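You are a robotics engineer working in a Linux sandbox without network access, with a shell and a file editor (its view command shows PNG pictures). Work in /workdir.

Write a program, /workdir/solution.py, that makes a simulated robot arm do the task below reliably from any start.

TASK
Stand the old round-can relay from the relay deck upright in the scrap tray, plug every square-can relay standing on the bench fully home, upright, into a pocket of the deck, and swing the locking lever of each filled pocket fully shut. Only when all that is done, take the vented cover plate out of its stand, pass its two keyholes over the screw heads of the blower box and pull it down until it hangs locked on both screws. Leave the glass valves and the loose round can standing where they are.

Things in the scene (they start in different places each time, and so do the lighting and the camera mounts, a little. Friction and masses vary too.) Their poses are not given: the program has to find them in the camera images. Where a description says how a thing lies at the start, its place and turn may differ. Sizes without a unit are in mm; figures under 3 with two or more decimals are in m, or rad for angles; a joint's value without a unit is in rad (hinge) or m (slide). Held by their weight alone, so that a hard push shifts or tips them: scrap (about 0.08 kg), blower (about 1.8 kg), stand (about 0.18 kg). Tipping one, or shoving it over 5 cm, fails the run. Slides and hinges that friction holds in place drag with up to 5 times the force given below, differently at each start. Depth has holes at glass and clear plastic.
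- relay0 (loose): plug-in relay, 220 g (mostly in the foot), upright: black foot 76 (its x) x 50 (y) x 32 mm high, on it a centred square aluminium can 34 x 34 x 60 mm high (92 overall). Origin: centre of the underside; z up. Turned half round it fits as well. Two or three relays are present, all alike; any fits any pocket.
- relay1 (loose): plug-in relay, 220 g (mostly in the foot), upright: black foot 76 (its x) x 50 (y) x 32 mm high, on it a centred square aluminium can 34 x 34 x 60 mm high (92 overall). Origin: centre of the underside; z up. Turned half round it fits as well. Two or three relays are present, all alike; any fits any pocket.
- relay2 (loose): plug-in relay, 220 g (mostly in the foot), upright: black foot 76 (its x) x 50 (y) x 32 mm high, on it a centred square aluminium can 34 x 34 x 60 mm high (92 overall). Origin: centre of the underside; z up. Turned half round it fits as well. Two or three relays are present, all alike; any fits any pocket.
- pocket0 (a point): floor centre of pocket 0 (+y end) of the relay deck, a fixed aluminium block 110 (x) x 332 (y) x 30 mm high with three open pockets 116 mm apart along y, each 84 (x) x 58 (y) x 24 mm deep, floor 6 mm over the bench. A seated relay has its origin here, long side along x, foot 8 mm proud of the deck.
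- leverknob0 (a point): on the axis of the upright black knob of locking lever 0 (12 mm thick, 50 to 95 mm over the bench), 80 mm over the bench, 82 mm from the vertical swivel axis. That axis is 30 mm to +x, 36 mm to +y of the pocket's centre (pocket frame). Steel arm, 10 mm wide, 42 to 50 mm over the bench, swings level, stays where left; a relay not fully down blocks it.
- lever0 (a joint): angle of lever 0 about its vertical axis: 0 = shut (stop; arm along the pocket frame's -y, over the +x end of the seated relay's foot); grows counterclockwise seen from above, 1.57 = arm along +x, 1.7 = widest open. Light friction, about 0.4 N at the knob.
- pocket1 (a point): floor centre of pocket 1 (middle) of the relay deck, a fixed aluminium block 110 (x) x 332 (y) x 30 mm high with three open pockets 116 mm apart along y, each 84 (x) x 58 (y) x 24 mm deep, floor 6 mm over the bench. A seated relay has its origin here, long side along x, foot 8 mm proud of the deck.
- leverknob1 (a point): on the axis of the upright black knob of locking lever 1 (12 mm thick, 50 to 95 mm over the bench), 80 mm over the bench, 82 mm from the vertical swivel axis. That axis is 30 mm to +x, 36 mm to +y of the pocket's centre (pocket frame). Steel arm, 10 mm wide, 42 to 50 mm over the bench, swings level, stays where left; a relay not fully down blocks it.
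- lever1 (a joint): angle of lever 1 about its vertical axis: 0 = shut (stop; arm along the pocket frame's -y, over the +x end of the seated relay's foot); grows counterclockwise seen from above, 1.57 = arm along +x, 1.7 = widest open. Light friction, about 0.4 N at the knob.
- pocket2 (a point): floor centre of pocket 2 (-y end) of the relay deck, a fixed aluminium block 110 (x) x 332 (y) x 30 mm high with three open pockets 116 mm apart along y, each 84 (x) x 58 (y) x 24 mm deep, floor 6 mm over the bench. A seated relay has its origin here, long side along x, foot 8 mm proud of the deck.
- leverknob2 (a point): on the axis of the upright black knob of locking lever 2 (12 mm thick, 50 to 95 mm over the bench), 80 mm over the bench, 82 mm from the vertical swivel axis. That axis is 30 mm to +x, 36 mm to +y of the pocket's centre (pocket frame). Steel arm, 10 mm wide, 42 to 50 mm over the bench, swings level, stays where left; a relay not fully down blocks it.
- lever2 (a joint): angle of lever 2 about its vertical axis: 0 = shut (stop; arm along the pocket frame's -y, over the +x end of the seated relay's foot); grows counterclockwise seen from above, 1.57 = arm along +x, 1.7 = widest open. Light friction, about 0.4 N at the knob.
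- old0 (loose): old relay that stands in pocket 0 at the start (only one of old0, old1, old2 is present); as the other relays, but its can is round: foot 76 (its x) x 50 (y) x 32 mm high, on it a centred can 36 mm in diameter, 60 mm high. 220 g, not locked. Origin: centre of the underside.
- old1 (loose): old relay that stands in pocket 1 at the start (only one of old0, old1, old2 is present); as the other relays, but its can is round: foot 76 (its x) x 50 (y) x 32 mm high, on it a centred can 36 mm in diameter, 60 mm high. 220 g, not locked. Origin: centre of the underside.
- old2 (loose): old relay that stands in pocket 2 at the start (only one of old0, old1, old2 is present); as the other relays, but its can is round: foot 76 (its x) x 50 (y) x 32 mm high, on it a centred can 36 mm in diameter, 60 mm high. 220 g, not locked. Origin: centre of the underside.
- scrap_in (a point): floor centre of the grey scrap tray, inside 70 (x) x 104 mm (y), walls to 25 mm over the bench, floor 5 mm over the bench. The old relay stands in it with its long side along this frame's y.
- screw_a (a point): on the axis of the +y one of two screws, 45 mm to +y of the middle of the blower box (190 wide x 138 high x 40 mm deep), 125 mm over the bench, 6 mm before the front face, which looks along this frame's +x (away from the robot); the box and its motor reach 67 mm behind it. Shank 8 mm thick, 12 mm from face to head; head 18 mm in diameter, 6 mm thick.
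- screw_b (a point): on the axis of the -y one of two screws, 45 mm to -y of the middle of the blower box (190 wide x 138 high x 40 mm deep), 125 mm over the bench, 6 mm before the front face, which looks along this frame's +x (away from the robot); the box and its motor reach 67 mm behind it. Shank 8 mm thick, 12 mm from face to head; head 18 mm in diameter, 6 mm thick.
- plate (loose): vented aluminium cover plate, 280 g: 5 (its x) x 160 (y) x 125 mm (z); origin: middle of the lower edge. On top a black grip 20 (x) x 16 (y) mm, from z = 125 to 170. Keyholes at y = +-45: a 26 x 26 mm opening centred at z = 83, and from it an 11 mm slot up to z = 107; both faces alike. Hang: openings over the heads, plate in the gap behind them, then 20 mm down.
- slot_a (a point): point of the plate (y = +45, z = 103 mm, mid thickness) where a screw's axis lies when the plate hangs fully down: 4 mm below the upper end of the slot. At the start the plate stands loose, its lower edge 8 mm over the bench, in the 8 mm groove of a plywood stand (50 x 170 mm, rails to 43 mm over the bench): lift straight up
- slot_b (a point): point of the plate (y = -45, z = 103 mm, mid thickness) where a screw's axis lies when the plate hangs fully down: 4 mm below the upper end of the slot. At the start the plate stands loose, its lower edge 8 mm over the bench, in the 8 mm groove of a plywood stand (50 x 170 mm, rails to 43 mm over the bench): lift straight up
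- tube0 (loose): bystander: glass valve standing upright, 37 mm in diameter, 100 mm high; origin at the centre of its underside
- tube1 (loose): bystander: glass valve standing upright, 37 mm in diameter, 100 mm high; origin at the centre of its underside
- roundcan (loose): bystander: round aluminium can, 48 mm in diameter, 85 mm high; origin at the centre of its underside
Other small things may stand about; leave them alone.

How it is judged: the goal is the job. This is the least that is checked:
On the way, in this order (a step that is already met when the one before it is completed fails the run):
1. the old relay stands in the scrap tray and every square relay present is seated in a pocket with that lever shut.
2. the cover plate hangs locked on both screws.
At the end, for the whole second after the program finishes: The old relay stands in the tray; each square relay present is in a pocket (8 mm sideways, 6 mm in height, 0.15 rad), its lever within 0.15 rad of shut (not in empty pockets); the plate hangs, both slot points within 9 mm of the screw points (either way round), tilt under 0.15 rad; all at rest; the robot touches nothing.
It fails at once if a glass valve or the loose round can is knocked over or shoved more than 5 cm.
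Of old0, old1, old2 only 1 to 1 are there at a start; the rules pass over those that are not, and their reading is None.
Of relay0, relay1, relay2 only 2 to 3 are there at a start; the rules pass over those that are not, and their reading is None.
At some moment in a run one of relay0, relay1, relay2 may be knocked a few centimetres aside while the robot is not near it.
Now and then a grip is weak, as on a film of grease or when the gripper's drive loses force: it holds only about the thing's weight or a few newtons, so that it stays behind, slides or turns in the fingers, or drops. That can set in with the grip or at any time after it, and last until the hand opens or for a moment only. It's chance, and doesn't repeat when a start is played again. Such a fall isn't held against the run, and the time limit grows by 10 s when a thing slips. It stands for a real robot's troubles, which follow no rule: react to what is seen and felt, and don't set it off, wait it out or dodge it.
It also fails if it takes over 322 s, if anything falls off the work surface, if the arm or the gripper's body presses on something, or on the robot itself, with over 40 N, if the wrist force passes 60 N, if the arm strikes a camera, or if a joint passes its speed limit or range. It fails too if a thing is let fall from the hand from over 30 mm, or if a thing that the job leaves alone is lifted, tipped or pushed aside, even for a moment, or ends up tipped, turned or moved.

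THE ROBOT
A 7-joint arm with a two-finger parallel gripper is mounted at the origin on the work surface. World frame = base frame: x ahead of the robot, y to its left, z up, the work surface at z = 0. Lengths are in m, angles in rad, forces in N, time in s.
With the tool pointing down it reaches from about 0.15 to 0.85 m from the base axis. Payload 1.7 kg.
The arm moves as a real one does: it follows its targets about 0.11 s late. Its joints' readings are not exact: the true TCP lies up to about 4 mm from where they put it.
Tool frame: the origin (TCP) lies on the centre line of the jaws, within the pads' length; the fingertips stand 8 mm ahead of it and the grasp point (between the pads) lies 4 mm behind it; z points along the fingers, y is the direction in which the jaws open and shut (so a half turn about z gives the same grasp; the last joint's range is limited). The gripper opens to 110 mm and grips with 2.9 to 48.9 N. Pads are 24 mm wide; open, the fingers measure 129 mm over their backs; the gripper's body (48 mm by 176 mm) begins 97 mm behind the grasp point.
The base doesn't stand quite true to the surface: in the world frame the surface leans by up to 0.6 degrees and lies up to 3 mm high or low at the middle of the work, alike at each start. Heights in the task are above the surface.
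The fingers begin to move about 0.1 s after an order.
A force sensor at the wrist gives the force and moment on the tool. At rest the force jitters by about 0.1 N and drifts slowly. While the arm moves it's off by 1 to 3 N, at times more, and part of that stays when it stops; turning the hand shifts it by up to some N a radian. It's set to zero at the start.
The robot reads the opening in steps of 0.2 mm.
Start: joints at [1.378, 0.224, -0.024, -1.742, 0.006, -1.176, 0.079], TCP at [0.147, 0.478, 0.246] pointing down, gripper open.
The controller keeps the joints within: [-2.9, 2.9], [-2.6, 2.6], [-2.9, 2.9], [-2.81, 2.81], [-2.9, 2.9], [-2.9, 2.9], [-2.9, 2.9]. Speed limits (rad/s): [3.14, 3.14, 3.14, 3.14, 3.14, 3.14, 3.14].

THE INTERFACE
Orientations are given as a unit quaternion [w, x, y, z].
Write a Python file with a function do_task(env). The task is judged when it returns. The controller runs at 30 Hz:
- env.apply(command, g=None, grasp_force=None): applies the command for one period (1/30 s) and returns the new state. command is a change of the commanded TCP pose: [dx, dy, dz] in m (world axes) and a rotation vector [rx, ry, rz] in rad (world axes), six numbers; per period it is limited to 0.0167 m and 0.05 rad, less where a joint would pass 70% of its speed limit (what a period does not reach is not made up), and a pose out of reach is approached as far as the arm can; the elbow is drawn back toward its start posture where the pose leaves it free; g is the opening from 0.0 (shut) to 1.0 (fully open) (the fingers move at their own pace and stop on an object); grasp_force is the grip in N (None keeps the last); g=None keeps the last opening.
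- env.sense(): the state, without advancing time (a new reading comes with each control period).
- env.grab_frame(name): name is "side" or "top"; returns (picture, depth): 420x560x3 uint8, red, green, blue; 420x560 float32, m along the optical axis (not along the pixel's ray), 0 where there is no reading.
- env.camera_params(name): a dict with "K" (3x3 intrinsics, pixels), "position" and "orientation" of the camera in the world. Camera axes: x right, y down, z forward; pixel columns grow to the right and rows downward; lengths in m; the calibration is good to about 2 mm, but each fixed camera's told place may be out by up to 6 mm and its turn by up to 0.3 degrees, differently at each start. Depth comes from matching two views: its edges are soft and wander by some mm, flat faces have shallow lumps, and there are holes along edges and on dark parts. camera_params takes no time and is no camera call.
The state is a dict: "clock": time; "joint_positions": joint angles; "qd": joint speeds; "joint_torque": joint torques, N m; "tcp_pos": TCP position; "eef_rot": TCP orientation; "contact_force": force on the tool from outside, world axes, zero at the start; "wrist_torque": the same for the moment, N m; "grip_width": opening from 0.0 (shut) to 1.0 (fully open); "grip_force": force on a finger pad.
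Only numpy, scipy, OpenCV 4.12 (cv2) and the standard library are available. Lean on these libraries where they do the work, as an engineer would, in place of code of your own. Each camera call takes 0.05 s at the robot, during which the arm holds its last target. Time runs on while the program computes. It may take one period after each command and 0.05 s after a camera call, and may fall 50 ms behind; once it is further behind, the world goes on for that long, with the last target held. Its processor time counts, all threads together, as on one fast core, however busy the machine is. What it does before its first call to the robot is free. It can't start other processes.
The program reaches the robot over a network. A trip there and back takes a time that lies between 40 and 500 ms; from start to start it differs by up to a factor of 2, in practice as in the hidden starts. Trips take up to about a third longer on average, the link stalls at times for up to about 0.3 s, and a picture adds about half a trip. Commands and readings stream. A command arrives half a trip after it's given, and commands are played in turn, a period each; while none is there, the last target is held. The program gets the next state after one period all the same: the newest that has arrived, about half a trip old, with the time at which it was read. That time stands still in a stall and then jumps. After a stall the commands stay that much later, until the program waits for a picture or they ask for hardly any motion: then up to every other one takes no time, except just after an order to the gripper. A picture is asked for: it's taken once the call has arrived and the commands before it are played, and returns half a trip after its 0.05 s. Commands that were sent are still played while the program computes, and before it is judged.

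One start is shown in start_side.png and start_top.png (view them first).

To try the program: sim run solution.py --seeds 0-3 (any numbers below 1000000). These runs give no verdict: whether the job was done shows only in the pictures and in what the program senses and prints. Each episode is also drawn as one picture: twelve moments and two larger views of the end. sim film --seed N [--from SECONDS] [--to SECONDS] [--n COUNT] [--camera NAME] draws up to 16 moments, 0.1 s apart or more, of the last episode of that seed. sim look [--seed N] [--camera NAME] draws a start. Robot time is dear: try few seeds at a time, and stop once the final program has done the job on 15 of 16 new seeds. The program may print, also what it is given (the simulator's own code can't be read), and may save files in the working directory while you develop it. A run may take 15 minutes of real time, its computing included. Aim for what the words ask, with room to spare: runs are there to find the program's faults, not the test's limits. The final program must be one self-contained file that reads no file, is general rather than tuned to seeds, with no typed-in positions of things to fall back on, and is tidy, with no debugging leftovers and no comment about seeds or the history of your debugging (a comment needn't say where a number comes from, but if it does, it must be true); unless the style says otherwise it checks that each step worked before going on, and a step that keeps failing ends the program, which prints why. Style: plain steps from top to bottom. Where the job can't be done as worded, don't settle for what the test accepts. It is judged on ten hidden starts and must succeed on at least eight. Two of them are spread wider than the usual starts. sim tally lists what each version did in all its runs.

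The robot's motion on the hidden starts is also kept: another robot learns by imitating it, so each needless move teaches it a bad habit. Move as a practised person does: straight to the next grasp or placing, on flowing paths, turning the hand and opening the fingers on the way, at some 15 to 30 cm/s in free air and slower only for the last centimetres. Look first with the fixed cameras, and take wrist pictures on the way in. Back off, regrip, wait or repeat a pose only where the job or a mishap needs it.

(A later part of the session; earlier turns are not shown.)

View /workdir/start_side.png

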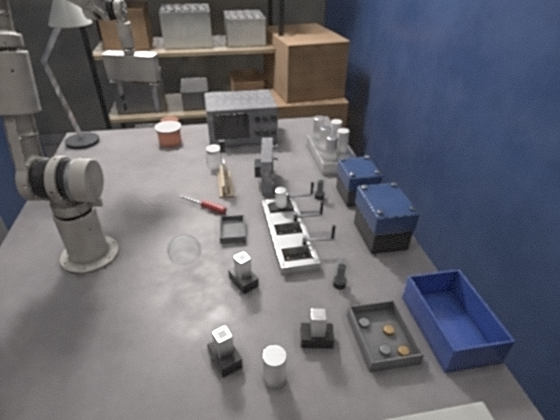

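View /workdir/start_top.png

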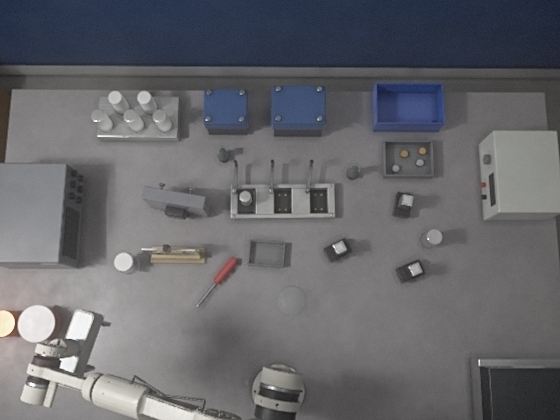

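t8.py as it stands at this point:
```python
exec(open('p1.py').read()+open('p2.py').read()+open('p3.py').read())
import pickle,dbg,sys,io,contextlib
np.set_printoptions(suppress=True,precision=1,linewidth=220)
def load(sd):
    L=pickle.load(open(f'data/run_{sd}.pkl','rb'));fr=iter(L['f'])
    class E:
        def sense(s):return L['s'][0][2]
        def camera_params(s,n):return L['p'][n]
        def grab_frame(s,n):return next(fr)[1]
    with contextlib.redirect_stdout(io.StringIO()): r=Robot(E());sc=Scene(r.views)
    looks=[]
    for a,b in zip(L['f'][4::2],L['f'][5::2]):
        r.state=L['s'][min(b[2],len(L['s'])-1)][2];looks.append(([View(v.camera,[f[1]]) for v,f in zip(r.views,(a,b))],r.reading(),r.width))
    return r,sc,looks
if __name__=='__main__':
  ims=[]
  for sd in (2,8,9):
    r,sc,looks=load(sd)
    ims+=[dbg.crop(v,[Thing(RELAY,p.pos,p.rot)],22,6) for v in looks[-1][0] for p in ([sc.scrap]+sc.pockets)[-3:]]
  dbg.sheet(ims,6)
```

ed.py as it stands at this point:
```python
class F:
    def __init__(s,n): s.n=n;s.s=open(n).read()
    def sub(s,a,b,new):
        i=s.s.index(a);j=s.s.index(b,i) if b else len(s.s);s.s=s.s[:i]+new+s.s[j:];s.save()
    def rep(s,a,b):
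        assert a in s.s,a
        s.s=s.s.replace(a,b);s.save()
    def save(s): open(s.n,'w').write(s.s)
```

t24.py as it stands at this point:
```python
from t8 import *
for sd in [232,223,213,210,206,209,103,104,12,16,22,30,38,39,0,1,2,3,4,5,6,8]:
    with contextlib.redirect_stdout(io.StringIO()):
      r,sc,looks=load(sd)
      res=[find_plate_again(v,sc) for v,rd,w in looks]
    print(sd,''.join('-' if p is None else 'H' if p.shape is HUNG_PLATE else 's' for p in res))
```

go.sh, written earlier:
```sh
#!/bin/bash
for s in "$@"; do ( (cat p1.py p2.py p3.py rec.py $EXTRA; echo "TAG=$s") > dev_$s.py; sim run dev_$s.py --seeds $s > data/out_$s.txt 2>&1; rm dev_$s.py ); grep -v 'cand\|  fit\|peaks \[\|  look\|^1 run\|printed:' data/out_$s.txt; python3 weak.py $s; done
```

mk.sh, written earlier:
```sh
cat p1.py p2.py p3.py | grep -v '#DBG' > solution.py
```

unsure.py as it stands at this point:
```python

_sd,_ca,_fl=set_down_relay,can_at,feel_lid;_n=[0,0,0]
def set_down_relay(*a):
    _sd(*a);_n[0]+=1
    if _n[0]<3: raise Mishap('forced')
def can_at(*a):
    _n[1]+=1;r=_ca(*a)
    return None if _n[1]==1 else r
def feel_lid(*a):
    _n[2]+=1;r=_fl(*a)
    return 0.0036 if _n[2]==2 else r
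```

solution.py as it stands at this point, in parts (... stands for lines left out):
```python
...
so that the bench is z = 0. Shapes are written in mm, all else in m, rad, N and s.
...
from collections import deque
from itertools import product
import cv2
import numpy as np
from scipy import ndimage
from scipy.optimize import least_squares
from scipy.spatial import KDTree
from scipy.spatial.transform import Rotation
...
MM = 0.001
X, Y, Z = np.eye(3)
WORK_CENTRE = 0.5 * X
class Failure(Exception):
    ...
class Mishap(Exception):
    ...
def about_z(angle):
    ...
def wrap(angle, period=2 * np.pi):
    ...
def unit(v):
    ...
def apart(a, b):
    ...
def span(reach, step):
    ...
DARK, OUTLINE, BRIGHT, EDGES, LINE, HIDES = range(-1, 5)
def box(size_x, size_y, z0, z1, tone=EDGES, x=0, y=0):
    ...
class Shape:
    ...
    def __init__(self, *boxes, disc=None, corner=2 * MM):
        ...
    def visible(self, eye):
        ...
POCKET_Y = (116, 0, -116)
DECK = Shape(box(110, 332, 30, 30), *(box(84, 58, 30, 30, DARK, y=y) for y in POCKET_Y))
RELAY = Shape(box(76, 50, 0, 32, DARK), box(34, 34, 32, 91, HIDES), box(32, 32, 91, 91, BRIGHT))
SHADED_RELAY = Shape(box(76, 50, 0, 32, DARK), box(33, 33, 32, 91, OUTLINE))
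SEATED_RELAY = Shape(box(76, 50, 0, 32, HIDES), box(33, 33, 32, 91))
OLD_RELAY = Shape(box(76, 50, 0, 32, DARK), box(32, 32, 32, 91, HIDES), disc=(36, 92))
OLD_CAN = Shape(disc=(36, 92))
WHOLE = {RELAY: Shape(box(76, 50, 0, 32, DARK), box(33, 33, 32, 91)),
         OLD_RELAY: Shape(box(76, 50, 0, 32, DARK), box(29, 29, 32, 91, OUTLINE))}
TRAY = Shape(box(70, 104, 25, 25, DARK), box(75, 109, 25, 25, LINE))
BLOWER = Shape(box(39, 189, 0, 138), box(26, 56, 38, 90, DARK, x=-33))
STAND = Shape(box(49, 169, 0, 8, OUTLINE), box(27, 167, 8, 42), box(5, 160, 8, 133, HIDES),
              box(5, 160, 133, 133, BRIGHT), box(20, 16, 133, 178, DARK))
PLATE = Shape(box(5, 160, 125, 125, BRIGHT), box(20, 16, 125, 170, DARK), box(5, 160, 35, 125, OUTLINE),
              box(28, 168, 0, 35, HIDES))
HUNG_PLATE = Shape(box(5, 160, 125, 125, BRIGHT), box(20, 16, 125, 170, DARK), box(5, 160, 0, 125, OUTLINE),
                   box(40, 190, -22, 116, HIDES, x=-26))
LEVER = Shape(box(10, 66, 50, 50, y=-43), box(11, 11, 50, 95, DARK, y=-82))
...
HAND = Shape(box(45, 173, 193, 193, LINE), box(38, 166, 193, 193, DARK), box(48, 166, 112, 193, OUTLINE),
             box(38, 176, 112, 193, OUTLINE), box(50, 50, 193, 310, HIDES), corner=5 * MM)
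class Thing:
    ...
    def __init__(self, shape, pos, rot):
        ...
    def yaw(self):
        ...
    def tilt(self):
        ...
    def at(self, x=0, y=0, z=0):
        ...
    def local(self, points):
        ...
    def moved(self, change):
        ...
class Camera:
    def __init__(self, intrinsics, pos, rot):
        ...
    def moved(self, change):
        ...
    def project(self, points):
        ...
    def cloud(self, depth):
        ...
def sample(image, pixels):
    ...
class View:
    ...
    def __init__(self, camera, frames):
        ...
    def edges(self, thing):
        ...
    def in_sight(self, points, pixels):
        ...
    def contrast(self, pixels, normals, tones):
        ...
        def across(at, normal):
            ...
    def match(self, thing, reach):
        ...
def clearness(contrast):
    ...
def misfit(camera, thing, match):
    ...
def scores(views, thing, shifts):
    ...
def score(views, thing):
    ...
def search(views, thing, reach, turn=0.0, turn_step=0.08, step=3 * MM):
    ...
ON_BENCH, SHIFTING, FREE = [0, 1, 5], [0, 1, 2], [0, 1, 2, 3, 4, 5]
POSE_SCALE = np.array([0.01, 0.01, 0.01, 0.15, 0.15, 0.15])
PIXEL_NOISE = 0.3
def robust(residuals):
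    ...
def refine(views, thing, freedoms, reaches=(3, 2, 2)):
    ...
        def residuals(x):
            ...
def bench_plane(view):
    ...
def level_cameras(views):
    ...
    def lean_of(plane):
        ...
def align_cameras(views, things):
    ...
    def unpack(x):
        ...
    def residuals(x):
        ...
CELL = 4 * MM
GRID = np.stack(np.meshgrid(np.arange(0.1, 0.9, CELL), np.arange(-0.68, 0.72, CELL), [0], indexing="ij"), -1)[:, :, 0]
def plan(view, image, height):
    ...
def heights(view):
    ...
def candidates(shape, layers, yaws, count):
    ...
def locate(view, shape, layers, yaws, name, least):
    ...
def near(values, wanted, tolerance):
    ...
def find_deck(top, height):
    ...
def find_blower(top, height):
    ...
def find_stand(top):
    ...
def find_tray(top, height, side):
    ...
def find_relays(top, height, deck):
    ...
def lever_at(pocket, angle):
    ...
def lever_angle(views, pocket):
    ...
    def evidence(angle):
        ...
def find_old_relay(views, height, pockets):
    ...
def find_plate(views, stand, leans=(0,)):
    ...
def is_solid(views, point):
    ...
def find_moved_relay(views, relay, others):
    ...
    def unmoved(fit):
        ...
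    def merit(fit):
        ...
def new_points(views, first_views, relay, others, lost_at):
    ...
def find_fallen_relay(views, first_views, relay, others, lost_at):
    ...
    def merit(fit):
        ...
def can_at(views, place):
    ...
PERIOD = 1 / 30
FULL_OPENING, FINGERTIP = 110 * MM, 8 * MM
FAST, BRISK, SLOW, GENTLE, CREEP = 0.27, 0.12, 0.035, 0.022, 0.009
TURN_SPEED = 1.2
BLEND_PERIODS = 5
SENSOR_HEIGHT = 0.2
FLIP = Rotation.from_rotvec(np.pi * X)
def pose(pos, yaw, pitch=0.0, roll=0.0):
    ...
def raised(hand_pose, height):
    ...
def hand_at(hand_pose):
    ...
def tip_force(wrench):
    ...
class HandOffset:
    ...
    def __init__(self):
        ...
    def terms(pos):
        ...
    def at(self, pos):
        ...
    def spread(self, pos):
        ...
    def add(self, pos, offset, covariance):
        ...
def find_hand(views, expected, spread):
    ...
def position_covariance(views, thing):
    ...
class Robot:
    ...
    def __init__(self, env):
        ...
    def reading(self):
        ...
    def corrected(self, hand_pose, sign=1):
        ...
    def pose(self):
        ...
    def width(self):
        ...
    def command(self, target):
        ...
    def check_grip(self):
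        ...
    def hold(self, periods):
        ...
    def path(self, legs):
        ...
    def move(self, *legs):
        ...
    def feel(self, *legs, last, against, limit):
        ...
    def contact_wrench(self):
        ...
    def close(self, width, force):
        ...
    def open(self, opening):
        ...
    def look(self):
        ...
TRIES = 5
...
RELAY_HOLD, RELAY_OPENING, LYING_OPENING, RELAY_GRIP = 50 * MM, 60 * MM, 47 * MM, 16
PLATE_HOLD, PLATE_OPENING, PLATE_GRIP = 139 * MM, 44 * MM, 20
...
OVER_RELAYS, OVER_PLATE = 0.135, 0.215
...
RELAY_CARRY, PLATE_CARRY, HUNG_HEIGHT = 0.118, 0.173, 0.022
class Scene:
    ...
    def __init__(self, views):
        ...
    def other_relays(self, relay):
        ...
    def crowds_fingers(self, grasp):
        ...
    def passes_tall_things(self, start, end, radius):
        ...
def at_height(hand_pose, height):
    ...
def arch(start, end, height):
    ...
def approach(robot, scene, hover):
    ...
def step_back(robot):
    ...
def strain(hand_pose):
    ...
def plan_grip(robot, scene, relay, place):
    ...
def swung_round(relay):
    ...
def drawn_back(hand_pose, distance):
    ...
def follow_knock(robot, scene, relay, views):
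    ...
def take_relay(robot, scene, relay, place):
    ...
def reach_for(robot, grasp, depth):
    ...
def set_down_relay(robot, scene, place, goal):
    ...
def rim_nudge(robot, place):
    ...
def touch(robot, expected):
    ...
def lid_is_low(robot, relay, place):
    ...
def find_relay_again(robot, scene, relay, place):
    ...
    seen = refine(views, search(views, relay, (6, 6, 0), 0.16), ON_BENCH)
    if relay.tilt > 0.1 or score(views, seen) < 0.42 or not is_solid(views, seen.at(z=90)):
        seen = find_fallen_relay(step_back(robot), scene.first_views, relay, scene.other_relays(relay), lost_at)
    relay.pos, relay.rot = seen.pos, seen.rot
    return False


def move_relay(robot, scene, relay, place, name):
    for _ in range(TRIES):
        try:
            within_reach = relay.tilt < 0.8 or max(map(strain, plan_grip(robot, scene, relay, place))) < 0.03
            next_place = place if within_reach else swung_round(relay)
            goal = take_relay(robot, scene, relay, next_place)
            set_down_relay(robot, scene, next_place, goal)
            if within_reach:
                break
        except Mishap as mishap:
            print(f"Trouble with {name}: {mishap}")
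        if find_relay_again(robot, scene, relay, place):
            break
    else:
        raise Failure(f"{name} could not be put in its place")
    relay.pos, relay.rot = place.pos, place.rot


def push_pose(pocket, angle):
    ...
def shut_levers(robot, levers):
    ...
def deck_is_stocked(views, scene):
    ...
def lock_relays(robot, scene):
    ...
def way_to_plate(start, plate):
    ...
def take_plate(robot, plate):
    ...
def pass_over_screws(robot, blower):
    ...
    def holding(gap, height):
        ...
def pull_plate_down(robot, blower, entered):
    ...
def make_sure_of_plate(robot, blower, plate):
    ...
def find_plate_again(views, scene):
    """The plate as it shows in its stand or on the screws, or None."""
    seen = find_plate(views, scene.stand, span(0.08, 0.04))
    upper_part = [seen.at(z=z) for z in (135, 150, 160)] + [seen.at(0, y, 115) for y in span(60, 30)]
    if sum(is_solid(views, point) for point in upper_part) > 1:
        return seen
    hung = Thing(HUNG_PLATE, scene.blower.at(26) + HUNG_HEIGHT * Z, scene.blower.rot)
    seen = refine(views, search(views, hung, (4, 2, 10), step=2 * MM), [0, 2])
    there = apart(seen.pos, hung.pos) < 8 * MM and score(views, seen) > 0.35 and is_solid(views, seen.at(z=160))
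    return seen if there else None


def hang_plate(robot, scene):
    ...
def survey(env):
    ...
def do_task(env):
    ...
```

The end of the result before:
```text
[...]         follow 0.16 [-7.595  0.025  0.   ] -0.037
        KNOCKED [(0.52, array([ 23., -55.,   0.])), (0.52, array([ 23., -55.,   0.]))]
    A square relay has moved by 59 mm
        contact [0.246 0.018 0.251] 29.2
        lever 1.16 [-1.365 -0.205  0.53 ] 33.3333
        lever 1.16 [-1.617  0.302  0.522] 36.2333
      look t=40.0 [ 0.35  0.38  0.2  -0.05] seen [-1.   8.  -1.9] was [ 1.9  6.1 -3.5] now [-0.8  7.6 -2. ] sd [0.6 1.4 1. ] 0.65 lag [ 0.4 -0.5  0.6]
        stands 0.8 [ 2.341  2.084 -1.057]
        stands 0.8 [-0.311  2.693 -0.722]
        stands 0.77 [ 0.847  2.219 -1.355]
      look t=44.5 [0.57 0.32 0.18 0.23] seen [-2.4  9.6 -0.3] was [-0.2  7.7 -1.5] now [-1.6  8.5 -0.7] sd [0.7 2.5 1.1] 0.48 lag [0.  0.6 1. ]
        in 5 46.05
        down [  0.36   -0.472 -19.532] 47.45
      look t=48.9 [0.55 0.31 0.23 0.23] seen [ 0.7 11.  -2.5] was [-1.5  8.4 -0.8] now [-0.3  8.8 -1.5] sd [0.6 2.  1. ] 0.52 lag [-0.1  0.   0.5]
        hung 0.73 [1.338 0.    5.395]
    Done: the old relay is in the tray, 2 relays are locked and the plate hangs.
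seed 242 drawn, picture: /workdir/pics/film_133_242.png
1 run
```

```bash
cd /workdir && export OMP_NUM_THREADS=1 && cat > rim.py <<'E'

def _do_task(env):
    try:
        robot, scene = survey(env)
        offs=[(20,0),(12,0),(0,-11),(-13,0)] if TAG%2 else [(0,24),(0,11),(-12,-9),(14,0)]
        globals()['rim_nudge']=lambda *a:None
        for rel,pl,o in zip([scene.old_relay]+scene.relays,[scene.scrap]+scene.pockets,offs):
            for k in range(3):
                try: goal=take_relay(robot,scene,rel,pl); set_down_relay(robot,scene,pl,goal+pose(scene.deck.rot.apply([o[0]*MM,o[1]*MM,0]),0))
                except Mishap as m:
                    print(m)
                    if 'floor' not in str(m): find_relay_again(robot,scene,rel,pl); continue
                break
            robot.move((at_height(robot.pose,0.145),BRISK)); robot.look(); step_back(robot)
            rel.pos,rel.rot=pl.pos,pl.rot
    except Failure as f: print('Stopped', f)
E
EXTRA=rim.py ./go.sh 241 244 | grep -v follow
```

```text
seed 241: ran (50.54 s, 1.68 s of it while the program computed)
  peaks (forces smoothed over 0.04 s; joint_speed as a share of its limit): {'wrist_N': 23.83, 'joint_speed': 0.4}
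        contact [ 0.324  0.299 19.713] 10.075
    it was not felt to reach the floor
        contact [ 0.276 -0.77  23.932] 21.2083
    it was not felt to reach the floor
        KNOCKED [(0.46, array([ 34., -42.,   0.])), (0.47, array([ 34., -43.,   0.])), (0.47, array([ 46., -33.,   0.])), (0.57, array([ 34., -30.,   0.]))]
    A square relay has moved by 46 mm
        contact [ 0.986  0.55  21.561] 32.4583
    it was not felt to reach the floor
        contact [ 0.837 -0.162 24.579] 44.5333
    it was not felt to reach the floor
seed 241 drawn, picture: /workdir/pics/film_134_241.png
seed 244: ran (50.98 s, 1.43 s of it while the program computed)
  peaks (forces smoothed over 0.04 s; joint_speed as a share of its limit): {'wrist_N': 35.09, 'joint_speed': 0.49}
        contact [ 0.516  0.185 20.504] 11.1833
    it was not felt to reach the floor
        contact [ 0.494 -3.327 40.703] 22.0167
    it was not felt to reach the floor
        contact [ 0.734 -0.114 23.548] 33.1083
    it was not felt to reach the floor
        contact [ 0.396 -0.148 24.138] 44.4667
    it was not felt to reach the floor
seed 244 drawn, picture: /workdir/pics/film_135_244.png
```

```bash
cd /workdir && export OMP_NUM_THREADS=1 && cp data/run_241.pkl data/run_9241.pkl && cp data/run_244.pkl data/run_9244.pkl && cat > t31.py <<'E'
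from t8 import *
ims=[]
for sd in (9241,9244):
    r,sc,looks=load(sd)
    clear=[v for v,rd,w in looks if rd[2]>0.22]
    P=[sc.scrap]+sc.pockets
    for i,(v,pl) in enumerate(zip(clear,P)):
        rel=([sc.old_relay]+sc.relays)[i]
        with contextlib.redirect_stdout(io.StringIO()):
            c=can_at(v,pl)
            f=find_fallen_relay(v,sc.first_views,rel,P[:i]+sc.relays[i:],pl.pos)
        print(sd,i,'can_at',c is not None,'up',pl.rot.inv().apply(f.rot.apply(Z))*100,'can',pl.local(f.at(z=60))/MM,'yaw',round(wrap(f.yaw-pl.yaw,np.pi),2))
        ims+=[dbg.crop(x,[Thing(WHOLE[f.shape],f.pos,f.rot)],30,5,c=x.camera.project(pl.at(z=50))) for x in v]
dbg.sheet(ims,4)
E
python3 t31.py
```

View /workdir/o.png

```text
9241 0 can_at True up [ 5.5 47.  88.1] can [ 0.8  4.4 65.3] yaw -0.02
9241 1 can_at True up [-28.2   2.8  95.9] can [-10.6  -1.5  68.8] yaw 0.0
9241 2 can_at False up [-0.9 79.3 60.9] can [-2.1 34.5 52.6] yaw -0.0
9241 3 can_at True up [27.3  6.2 96. ] can [10.9  2.9 66.5] yaw -0.0
9244 0 can_at True up [-29.2  -1.3  95.6] can [ 6.7 -0.3 72.9] yaw 0.04
9244 1 can_at False up [ -5.3 -85.4  51.7] can [ -4.  -41.9  50.8] yaw -0.03
9244 2 can_at True up [-4.2  3.  99.9] can [-11.6  -7.4  86.4] yaw 0.01
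9244 3 can_at True up [-29.8   6.3  95.3] can [-8.8 -0.3 71.5] yaw 0.05
```

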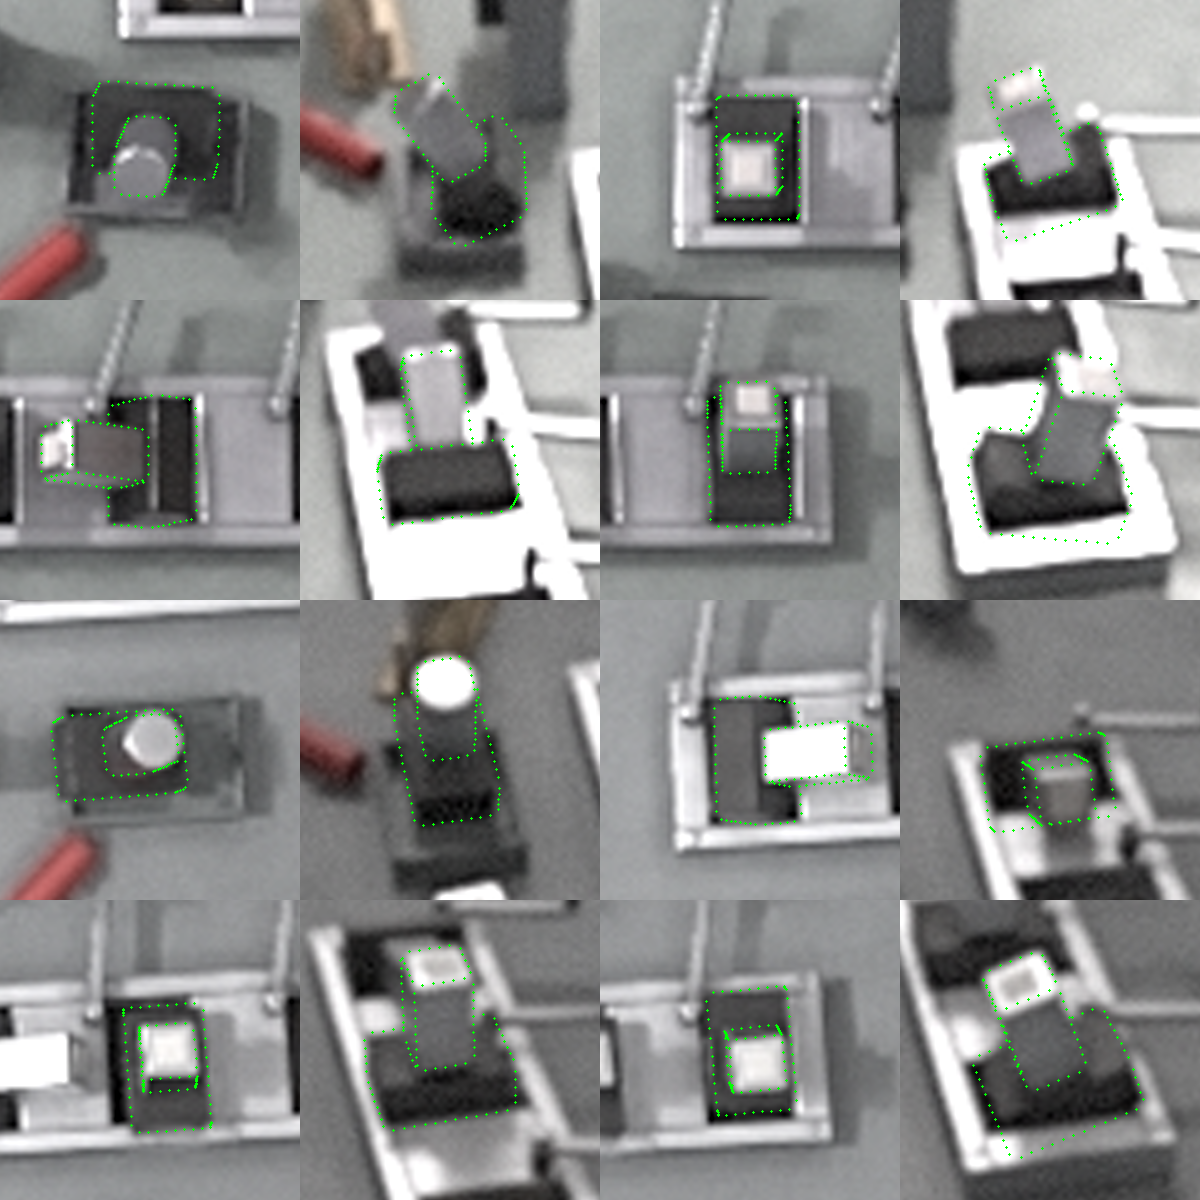

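```bash
cd /workdir && export OMP_NUM_THREADS=1 && cat > t32.py <<'E'
from t8 import *
import time
OC=Shape(box(76,50,0,32,HIDES),box(29,29,32,88,OUTLINE),disc=(36,92))
def rep(tag,v,pl):
    with contextlib.redirect_stdout(io.StringIO()): c=can_at(v,pl)
    if c is None: print(tag,'old' if pl.shape is OLD_CAN else 'sq ','rejected');return
    o=f"{tag} {'old' if pl.shape is OLD_CAN else 'sq '} {score(v,c):.2f} {pl.local(c.pos)/MM}"
    for sh in ([OLD_CAN,OC,OLD_RELAY] if pl.shape is OLD_CAN else [SEATED_RELAY]):
        s=[]
        for lean in (0*X,0.45*X,-0.45*X,0.3*Y,-0.3*Y):
            rot=pl.rot*Rotation.from_rotvec(lean)
            g=Thing(sh,pl.at(z=66 if lean.any() else 60)-rot.apply(0.06*Z),rot)
            s.append(score(v,refine(v,search(v,g,(15,15,3)),SHIFTING)))
        o+=f' | up {s[0]:.2f} lean {max(s[1:]):.2f}'
    print(o)
for sd in (9241,9244):
    r,sc,looks=load(sd);P=[sc.scrap]+sc.pockets
    for nm,vs in (('BAD clear',[v for v,rd,w in looks if rd[2]>0.22]),('BAD under',[v for v,rd,w in looks if .135<rd[2]<0.16])):
        for v,pl in zip(vs,P): rep(nm,v,pl)
for sd in (232,242,223,213,206,209,103,104,12,16,22,30,38,39):
    r,sc,looks=load(sd)
    v=[v for v,rd,w in looks if apart(rd,sc.plate.pos)<0.025][0]
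    for pl in (sc.scrap,sc.pockets[-1]): rep('OK clear',v,pl)
    for v,rd,w in looks:
        for pl in [sc.scrap]+(sc.pockets if sd==30 else []):
            if .135<rd[2]<.16 and apart(rd,pl.pos)<.02: rep('OK under',v,pl)
E
python3 t32.py | sort -k3,3 -k1,2 -s
```

```text
BAD clear old 0.44 [-1.6  0.9 -4.8] | up 0.47 lean 0.53 | up 0.50 lean 0.55 | up 0.34 lean 0.48
BAD clear old 0.82 [-1.4 -0.1  3.9] | up 0.82 lean 0.90 | up 0.70 lean 0.74 | up 0.54 lean 0.63
BAD under old 0.42 [-1.6  2.1 -5.2] | up 0.42 lean 0.50 | up 0.50 lean 0.52 | up 0.35 lean 0.45
BAD under old 0.58 [13.9 -0.2 -1. ] | up 0.71 lean 0.73 | up 0.54 lean 0.58 | up 0.50 lean 0.57
OK clear old 0.64 [ 1.8  0.5 -2. ] | up 0.64 lean 0.68 | up 0.59 lean 0.62 | up 0.40 lean 0.40
OK clear old 0.80 [ 2.3  2.1 -1.1] | up 0.80 lean 0.82 | up 0.74 lean 0.65 | up 0.45 lean 0.43
OK clear old 0.80 [ 0.7 -1.3  2.7] | up 0.80 lean 0.91 | up 0.72 lean 0.77 | up 0.51 lean 0.51
OK clear old 0.74 [ 6.   5.8 -1.9] | up 0.74 lean 0.80 | up 0.69 lean 0.64 | up 0.43 lean 0.46
OK clear old 0.74 [-1.2 -4.1 -2.2] | up 0.74 lean 0.71 | up 0.68 lean 0.61 | up 0.50 lean 0.44
OK clear old 0.64 [-1.7 -8.5 -1.1] | up 0.64 lean 0.63 | up 0.60 lean 0.54 | up 0.45 lean 0.45
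OK clear old 0.72 [ 3.4  3.4 -2.2] | up 0.72 lean 0.82 | up 0.71 lean 0.64 | up 0.49 lean 0.56
OK clear old 0.70 [-0.   1.7 -1.3] | up 0.70 lean 0.68 | up 0.69 lean 0.64 | up 0.51 lean 0.53
OK clear old 0.73 [ 0.9 -0.9 -2.1] | up 0.73 lean 0.74 | up 0.68 lean 0.60 | up 0.42 lean 0.41
OK clear old 0.58 [ 0.5  0.2 -1.9] | up 0.58 lean 0.62 | up 0.58 lean 0.58 | up 0.44 lean 0.54
OK clear old 0.64 [ 1.5 -1.1 -2.1] | up 0.64 lean 0.68 | up 0.61 lean 0.56 | up 0.37 lean 0.41
OK clear old 0.61 [ 0.8  1.9 -3.9] | up 0.61 lean 0.62 | up 0.59 lean 0.57 | up 0.39 lean 0.49
OK clear old 0.72 [ 1.9 -1.5 -2.9] | up 0.72 lean 0.74 | up 0.66 lean 0.61 | up 0.34 lean 0.46
OK clear old 0.65 [-8.6 -7.2 -1.2] | up 0.65 lean 0.66 | up 0.62 lean 0.56 | up 0.42 lean 0.53
OK under old rejected
OK under old 0.41 [ 2.4 -0.5 -2.8] | up 0.50 lean 0.42 | up 0.47 lean 0.51 | up 0.37 lean 0.46
OK under old 0.43 [ -4.8  -5.7 -11.4] | up 0.42 lean 0.44 | up 0.41 lean 0.51 | up 0.41 lean 0.42
BAD clear sq  0.62 [-8.7 -0.   8.2] | up 0.65 lean 0.72
BAD clear sq  rejected
BAD clear sq  0.59 [6.9 2.7 8.4] | up 0.63 lean 0.69
BAD clear sq  rejected
BAD clear sq  0.54 [-7.4 -8.1 -1.3] | up 0.61 lean 0.59
BAD clear sq  0.53 [-5.6  0.9 -2.8] | up 0.66 lean 0.74
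BAD under sq  0.53 [-3.4  2.7  5.7] | up 0.58 lean 0.67
BAD under sq  rejected
BAD under sq  0.52 [7.3 3.6 6.3] | up 0.57 lean 0.57
BAD under sq  rejected
BAD under sq  rejected
BAD under sq  0.50 [-6.4  1.3 10.6] | up 0.58 lean 0.65
OK clear sq  0.69 [ 1.8 -0.2  1.6] | up 0.69 lean 0.65
OK clear sq  0.77 [ 0.8  2.2 -1.4] | up 0.77 lean 0.68
OK clear sq  0.75 [2.7 2.8 2.6] | up 0.75 lean 0.72
OK clear sq  0.68 [0.1 0.5 1.6] | up 0.68 lean 0.66
OK clear sq  0.73 [-1.1  0.7  0.6] | up 0.73 lean 0.67
OK clear sq  0.69 [ 0.5 -0.5  1.1] | up 0.69 lean 0.68
OK clear sq  0.75 [-0.5  2.1  0.2] | up 0.75 lean 0.72
OK clear sq  0.81 [0.2 0.4 1. ] | up 0.81 lean 0.70
OK clear sq  0.66 [0.2 1.5 1. ] | up 0.66 lean 0.68
OK clear sq  0.71 [ 1.7 -0.6  2.1] | up 0.71 lean 0.65
OK clear sq  0.75 [1.  0.1 1.2] | up 0.76 lean 0.71
OK clear sq  0.67 [ 0.8 -2.2  0.8] | up 0.67 lean 0.67
OK clear sq  0.71 [1.1 0.3 1.3] | up 0.71 lean 0.67
OK clear sq  0.70 [-1.9 -1.4  2.1] | up 0.70 lean 0.68
OK under sq  0.71 [-2.8 -1.1 -2.1] | up 0.71 lean 0.68
```

```bash
cd /workdir && export OMP_NUM_THREADS=1 && python3 - <<'E'
from ed import F
f=F('p3.py')
f.sub('def feel_lid','def move_relay','''def lid_is_low(robot, scene, relay, place):
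    """Press on a relay's lid with the shut fingers. Returns whether the relay stands on the floor of the place."""
    touching = pose([*relay.pos[:2], place.at(z=92)[2] + FINGERTIP], robot.pose[3])
    robot.opening = 4 * MM
    approach(robot, scene, raised(touching, 0.045))
    contact = touch(robot, touching)
    print('    lid', None if contact is None else (contact - touching)[2] / MM)#DBG
    robot.move((at_height(touching, OVER_RELAYS), BRISK))
    # The hand's height is known to a few mm; a relay left on a rim stands about 10 mm or more too high.
    return contact is not None and contact[2] < touching[2] + 5 * MM


def find_relay_again(robot, scene, relay, place):
    """After a mishap, update the relay's pose. Returns True if it has ended up in its place."""
    robot.open(RELAY_OPENING)
    lost_at, placed = robot.pose, None
    robot.move((at_height(lost_at, max(lost_at[2], OVER_RELAYS + 0.01)), BRISK))
    for look in (Robot.look, step_back):
        views = look(robot)
        if not placed and apart(lost_at, place.pos) < 0.08:
            placed = can_at(views, place)
            if placed and lid_is_low(robot, scene, placed, place):
                return True
        seen = refine(views, search(views, relay, (6, 6, 0), 0.16), ON_BENCH)
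        print('    again', round(score(views, seen), 2), (seen.pos - relay.pos) / MM)#DBG
        if relay.tilt < 0.1 and score(views, seen) > 0.42 and is_solid(views, seen.at(z=90)):
            break
    else:
        seen = find_fallen_relay(views, scene.first_views, relay, scene.other_relays(relay), lost_at)
    relay.pos, relay.rot = seen.pos, seen.rot
    return False


''')
E
cat > rim2.py <<'E'

_sd,_rn=set_down_relay,rim_nudge;_seen=[]
def set_down_relay(robot,scene,place,goal):
    offs=[(20,0),(12,0),(-13,0),(0,-11)] if TAG%2 else [(0,24),(-12,-9),(14,0),(0,11)]
    globals()['rim_nudge']=_rn
    if place not in _seen and place in [scene.scrap]+scene.pockets:
        o=offs[len(_seen)];_seen.append(place);globals()['rim_nudge']=lambda *a:None
        goal=goal+pose(scene.deck.rot.apply([o[0]*MM,o[1]*MM,0]),0)
    _sd(robot,scene,place,goal)
E
sh mk.sh; awk 'length>120' solution.py; EXTRA=rim2.py ./go.sh 241 244 | grep -v 'follow\|MISHAP'
```

```text
seed 241: ran (108.21 s, 3.82 s of it while the program computed)
  peaks (forces smoothed over 0.04 s; joint_speed as a share of its limit): {'wrist_N': 26.47, 'joint_speed': 0.67}
        contact [ 0.38   0.325 19.578] 10.225
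    Trouble with the old relay: it was not felt to reach the floor
        stands 0.43 [-1.725  1.971 -4.13 ]
        lid 7.471397214625933
        again 0.4 [ 1.43  -1.205  0.   ]
        again 0.45 [ 0.269 -1.25   0.   ]
        FALLEN 212 0.53 [0.452 0.096 0.019] [0.069 0.461 0.885] [-0.456  0.097  0.885]
        contact [0.281 0.204 5.619] 27.6917
    Trouble with the old relay: it was not felt to reach the floor
        stands 0.8 [ 4.856 -0.947 -2.881]
        lid -0.6149301545411157
        KNOCKED [(0.48, array([ 34., -44.,   0.])), (0.48, array([ 33., -45.,   0.])), (0.47, array([ 32., -41.,   0.])), (0.59, array([ 34., -30.,   0.]))]
    A square relay has moved by 45 mm
        contact [ 0.238 -0.366 28.345] 41.125
    Trouble with a square relay: it was not felt to reach the floor
        stands 0.55 [-7.04   0.221  7.588]
        lid 11.276987103786064
        again 0.16 [10.906  3.402  0.   ]
        again 0.17 [12.431 -4.038  0.   ]
        FALLEN 232 0.74 [0.565 0.066 0.017] [-0.274  0.032  0.961] [-0.273  0.038  0.961]
        contact [0.278 0.502 1.871] 58.5583
    Trouble with a square relay: it slipped out of the fingers
        again 0.69 [-0.162  1.645  0.   ]
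        contact [0.18  0.009 1.091] 71.4667
        contact [ 0.59  -0.11  24.492] 79.1583
    Trouble with a square relay: it was not felt to reach the floor
        stands 0.66 [-3.981 -8.506 -1.618]
        lid -2.2666891012626533
        lever 1.36 [ 0.454 -0.074  0.415] 89.05
        lever 1.24 [ 0.339 -0.11   0.516] 91.6917
        lever 1.28 [ 0.224 -0.005  0.543] 94.4167
        stands 0.89 [ 4.035  0.119 -2.314]
        stands 0.76 [3.275 1.477 0.847]
        stands 0.74 [ 0.58   0.238 -3.739]
        stands 0.69 [-2.981 -2.474  0.665]
        in 5 103.725
        down [  0.18    0.078 -20.414] 105.2583
        hung 0.63 [ 0.028  2.    -0.466]
    Done: the old relay is in the tray, 3 relays are locked and the plate hangs.
seed 241 drawn, picture: /workdir/pics/film_136_241.png
seed 244: ran (125.97 s, 4.32 s of it while the program computed)
  peaks (forces smoothed over 0.04 s; joint_speed as a share of its limit): {'wrist_N': 35.23, 'joint_speed': 0.59}
        contact [ 0.502  0.194 20.489] 11.1417
    Trouble with the old relay: it was not felt to reach the floor
        stands 0.61 [7.765 0.051 3.399]
        lid 13.065324455403996
        again 0.52 [ 0.173 -1.478  0.   ]
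        again 0.52 [ 0.158 -1.479  0.   ]
        FALLEN 241 0.53 [0.434 0.004 0.028] [0.15  0.105 0.983] [ 0.117 -0.14   0.983]
        contact [ 0.374  0.118 21.924] 27.1917
        catch [-0.584  0.835] [ 1.35   1.637  6.926  0.247 -0.202 -0.005]
    The relay's foot caught a rim
        contact [ 0.562  0.106 17.148] 28.8167
        catch [-0.062  0.251] [-0.221  2.758 23.36   0.626  0.198 -0.042]
    Trouble with the old relay: it was not felt to reach the floor
        stands 0.83 [ 1.688 -4.046 -0.278]
        lid 2.748848273163018
        contact [ 0.485 -0.118 23.73 ] 41.15
    Trouble with a square relay: it was not felt to reach the floor
        stands 0.43 [-7.86   6.15   3.295]
        lid 26.797388636376123
        again 0.1 [-6.418 -3.926  0.   ]
        again 0.11 [-7.038 -1.517  0.   ]
        FALLEN 207 0.66 [0.568 0.045 0.031] [-0.034 -0.001  0.999] [-0.034 -0.003  0.999]
        contact [ 0.119 -0.24   1.918] 56.5917
    Trouble with a square relay: the grip went slack
        again 0.57 [0.481 0.351 0.   ]
        contact [ 0.031 -0.083  1.635] 70.0083
        contact [ 0.426 -2.948 41.908] 77.15
    Trouble with a square relay: it was not felt to reach the floor
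        stands 0.49 [-7.177 -8.019 -1.686]
        again 0.06 [ 2.656 -3.831  0.   ]
        stands 0.5 [ 4.21  10.472 -4.704]
        again 0.06 [ 2.832 -6.374  0.   ]
        FALLEN 197 0.7 [ 0.588 -0.168  0.028] [0.017 0.872 0.49 ] [-0.041 -0.871  0.49 ]
        contact [-0.174 -0.137  4.536] 93.6583
    Trouble with a square relay: it was not felt to reach the floor
        stands 0.68 [ 0.108  0.791 -1.419]
        lid 1.2392943776206033
        lever 1.36 [-0.418  0.082  0.068] 103.7167
        lever 1.44 [-0.305 -0.235  0.162] 106.7167
        lever 1.36 [-0.221  0.355  0.007] 109.575
        stands 0.86 [ 1.495 -3.424 -0.306]
        stands 0.74 [ 0.376  0.    -0.04 ]
        stands 0.73 [-0.064  0.198 -0.199]
        stands 0.73 [-0.523 -0.243 -0.241]
        in 5 118.7417
        down [  0.146  -0.626 -17.714] 119.9417
        hung 0.65 [-0.084 -0.     5.932]
        hung 0.65 [-0.358 -0.     6.308]
    Done: the old relay is in the tray, 3 relays are locked and the plate hangs.
seed 244 drawn, picture: /workdir/pics/film_137_244.png
    WEAK 16 [(61.33, 9.6), (61.38, 7.6), (61.4, 7.4), (61.44, 7.3), (61.47, 7.3), (61.51, 7.3)] (61.84, 7.3)
```

```bash
cd /workdir && export OMP_NUM_THREADS=1 && grep -A1 "hung" data/out_244.txt; python3 - <<'E'
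from ed import F
f=F('p3.py')
f.rep('''    there = apart(seen.pos, hung.pos) < 8 * MM and score(views, seen) > 0.35 and is_solid(views, seen.at(z=160))
    return seen if there else None''','''    grip_shows = any(is_solid(views, seen.at(z=z)) for z in (148, 154, 160))
    return seen if grip_shows and apart(seen.pos, hung.pos) < 8 * MM and score(views, seen) > 0.35 else None''')
E
sed -i 's/\[232,/[242,232,/' t24.py; python3 t24.py | tr '\n' ' '; sh mk.sh; awk 'length>120' solution.py; md5sum solution.py; sim run solution.py --seeds 250-257 | grep -v '^  printed'
```

```text
        hung 0.65 [-0.084 -0.     5.932]
          gaps [-0.023  0.045]
--
        hung 0.65 [-0.358 -0.     6.308]
          gaps [0.007 0.004]
242 ssss-H 232 sssssssssssss-H 223 ssssss-H 213 sssss-H 210 ss-H 206 ssssssssss-H 209 sssssss-H 103 sssss-H 104 ssssss-H 12 sssss-H 16 ssss-H 22 ssss-H 30 ssssss-H 38 sssssHH 39 ssss-H 0 ssss-H 1 sssssssss-H 2 ssss 3 sssssss-H 4 ssssssssss-H 5 ssssssHH 6 sssssssss-H 8 sssss----- 249c1f094b9cffe327111bb84f8ef69e  solution.py
seed 250: ran (60.65 s, 1.47 s of it while the program computed)
  peaks (forces smoothed over 0.04 s; joint_speed as a share of its limit): {'wrist_N': 14.41, 'joint_speed': 0.51}
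    Done: the old relay is in the tray, 3 relays are locked and the plate hangs.
seed 251: ran (54.26 s, 2.54 s of it while the program computed)
  peaks (forces smoothed over 0.04 s; joint_speed as a share of its limit): {'wrist_N': 12.86, 'joint_speed': 0.37}
    Trouble with a square relay: it slipped out of the fingers
    Done: the old relay is in the tray, 2 relays are locked and the plate hangs.
seed 252: ran (48.87 s, 1.43 s of it while the program computed)
  peaks (forces smoothed over 0.04 s; joint_speed as a share of its limit): {'wrist_N': 17.53, 'joint_speed': 0.5}
    Done: the old relay is in the tray, 2 relays are locked and the plate hangs.
seed 253: ran (48.1 s, 1.44 s of it while the program computed)
  peaks (forces smoothed over 0.04 s; joint_speed as a share of its limit): {'wrist_N': 15.82, 'joint_speed': 0.38}
    Done: the old relay is in the tray, 2 relays are locked and the plate hangs.
seed 254: ran (59.23 s, 1.42 s of it while the program computed)
  peaks (forces smoothed over 0.04 s; joint_speed as a share of its limit): {'wrist_N': 15.0, 'joint_speed': 0.48}
    Done: the old relay is in the tray, 3 relays are locked and the plate hangs.
seed 255: ran (45.94 s, 1.3 s of it while the program computed)
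  peaks (forces smoothed over 0.04 s; joint_speed as a share of its limit): {'wrist_N': 17.39, 'joint_speed': 0.47}
    Done: the old relay is in the tray, 2 relays are locked and the plate hangs.
seed 256: ran (50.55 s, 1.8 s of it while the program computed)
  peaks (forces smoothed over 0.04 s; joint_speed as a share of its limit): {'wrist_N': 19.03, 'joint_speed': 0.51}
    Done: the old relay is in the tray, 2 relays are locked and the plate hangs.
seed 257: ran (51.53 s, 1.24 s of it while the program computed)
  peaks (forces smoothed over 0.04 s; joint_speed as a share of its limit): {'wrist_N': 28.34, 'joint_speed': 0.42}
    Trouble with a square relay: it slipped out of the fingers
    Done: the old relay is in the tray, 2 relays are locked and the plate hangs.
seed 250 drawn, picture: /workdir/pics/film_145_250.png
seed 251 drawn, picture: /workdir/pics/film_145_251.png
seed 252 drawn, picture: /workdir/pics/film_145_252.png
seed 253 drawn, picture: /workdir/pics/film_145_253.png
seed 254 drawn, picture: /workdir/pics/film_145_254.png
seed 255 drawn, picture: /workdir/pics/film_145_255.png
seed 256 drawn, picture: /workdir/pics/film_145_256.png
seed 257 drawn, picture: /workdir/pics/film_145_257.png
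8 run
```

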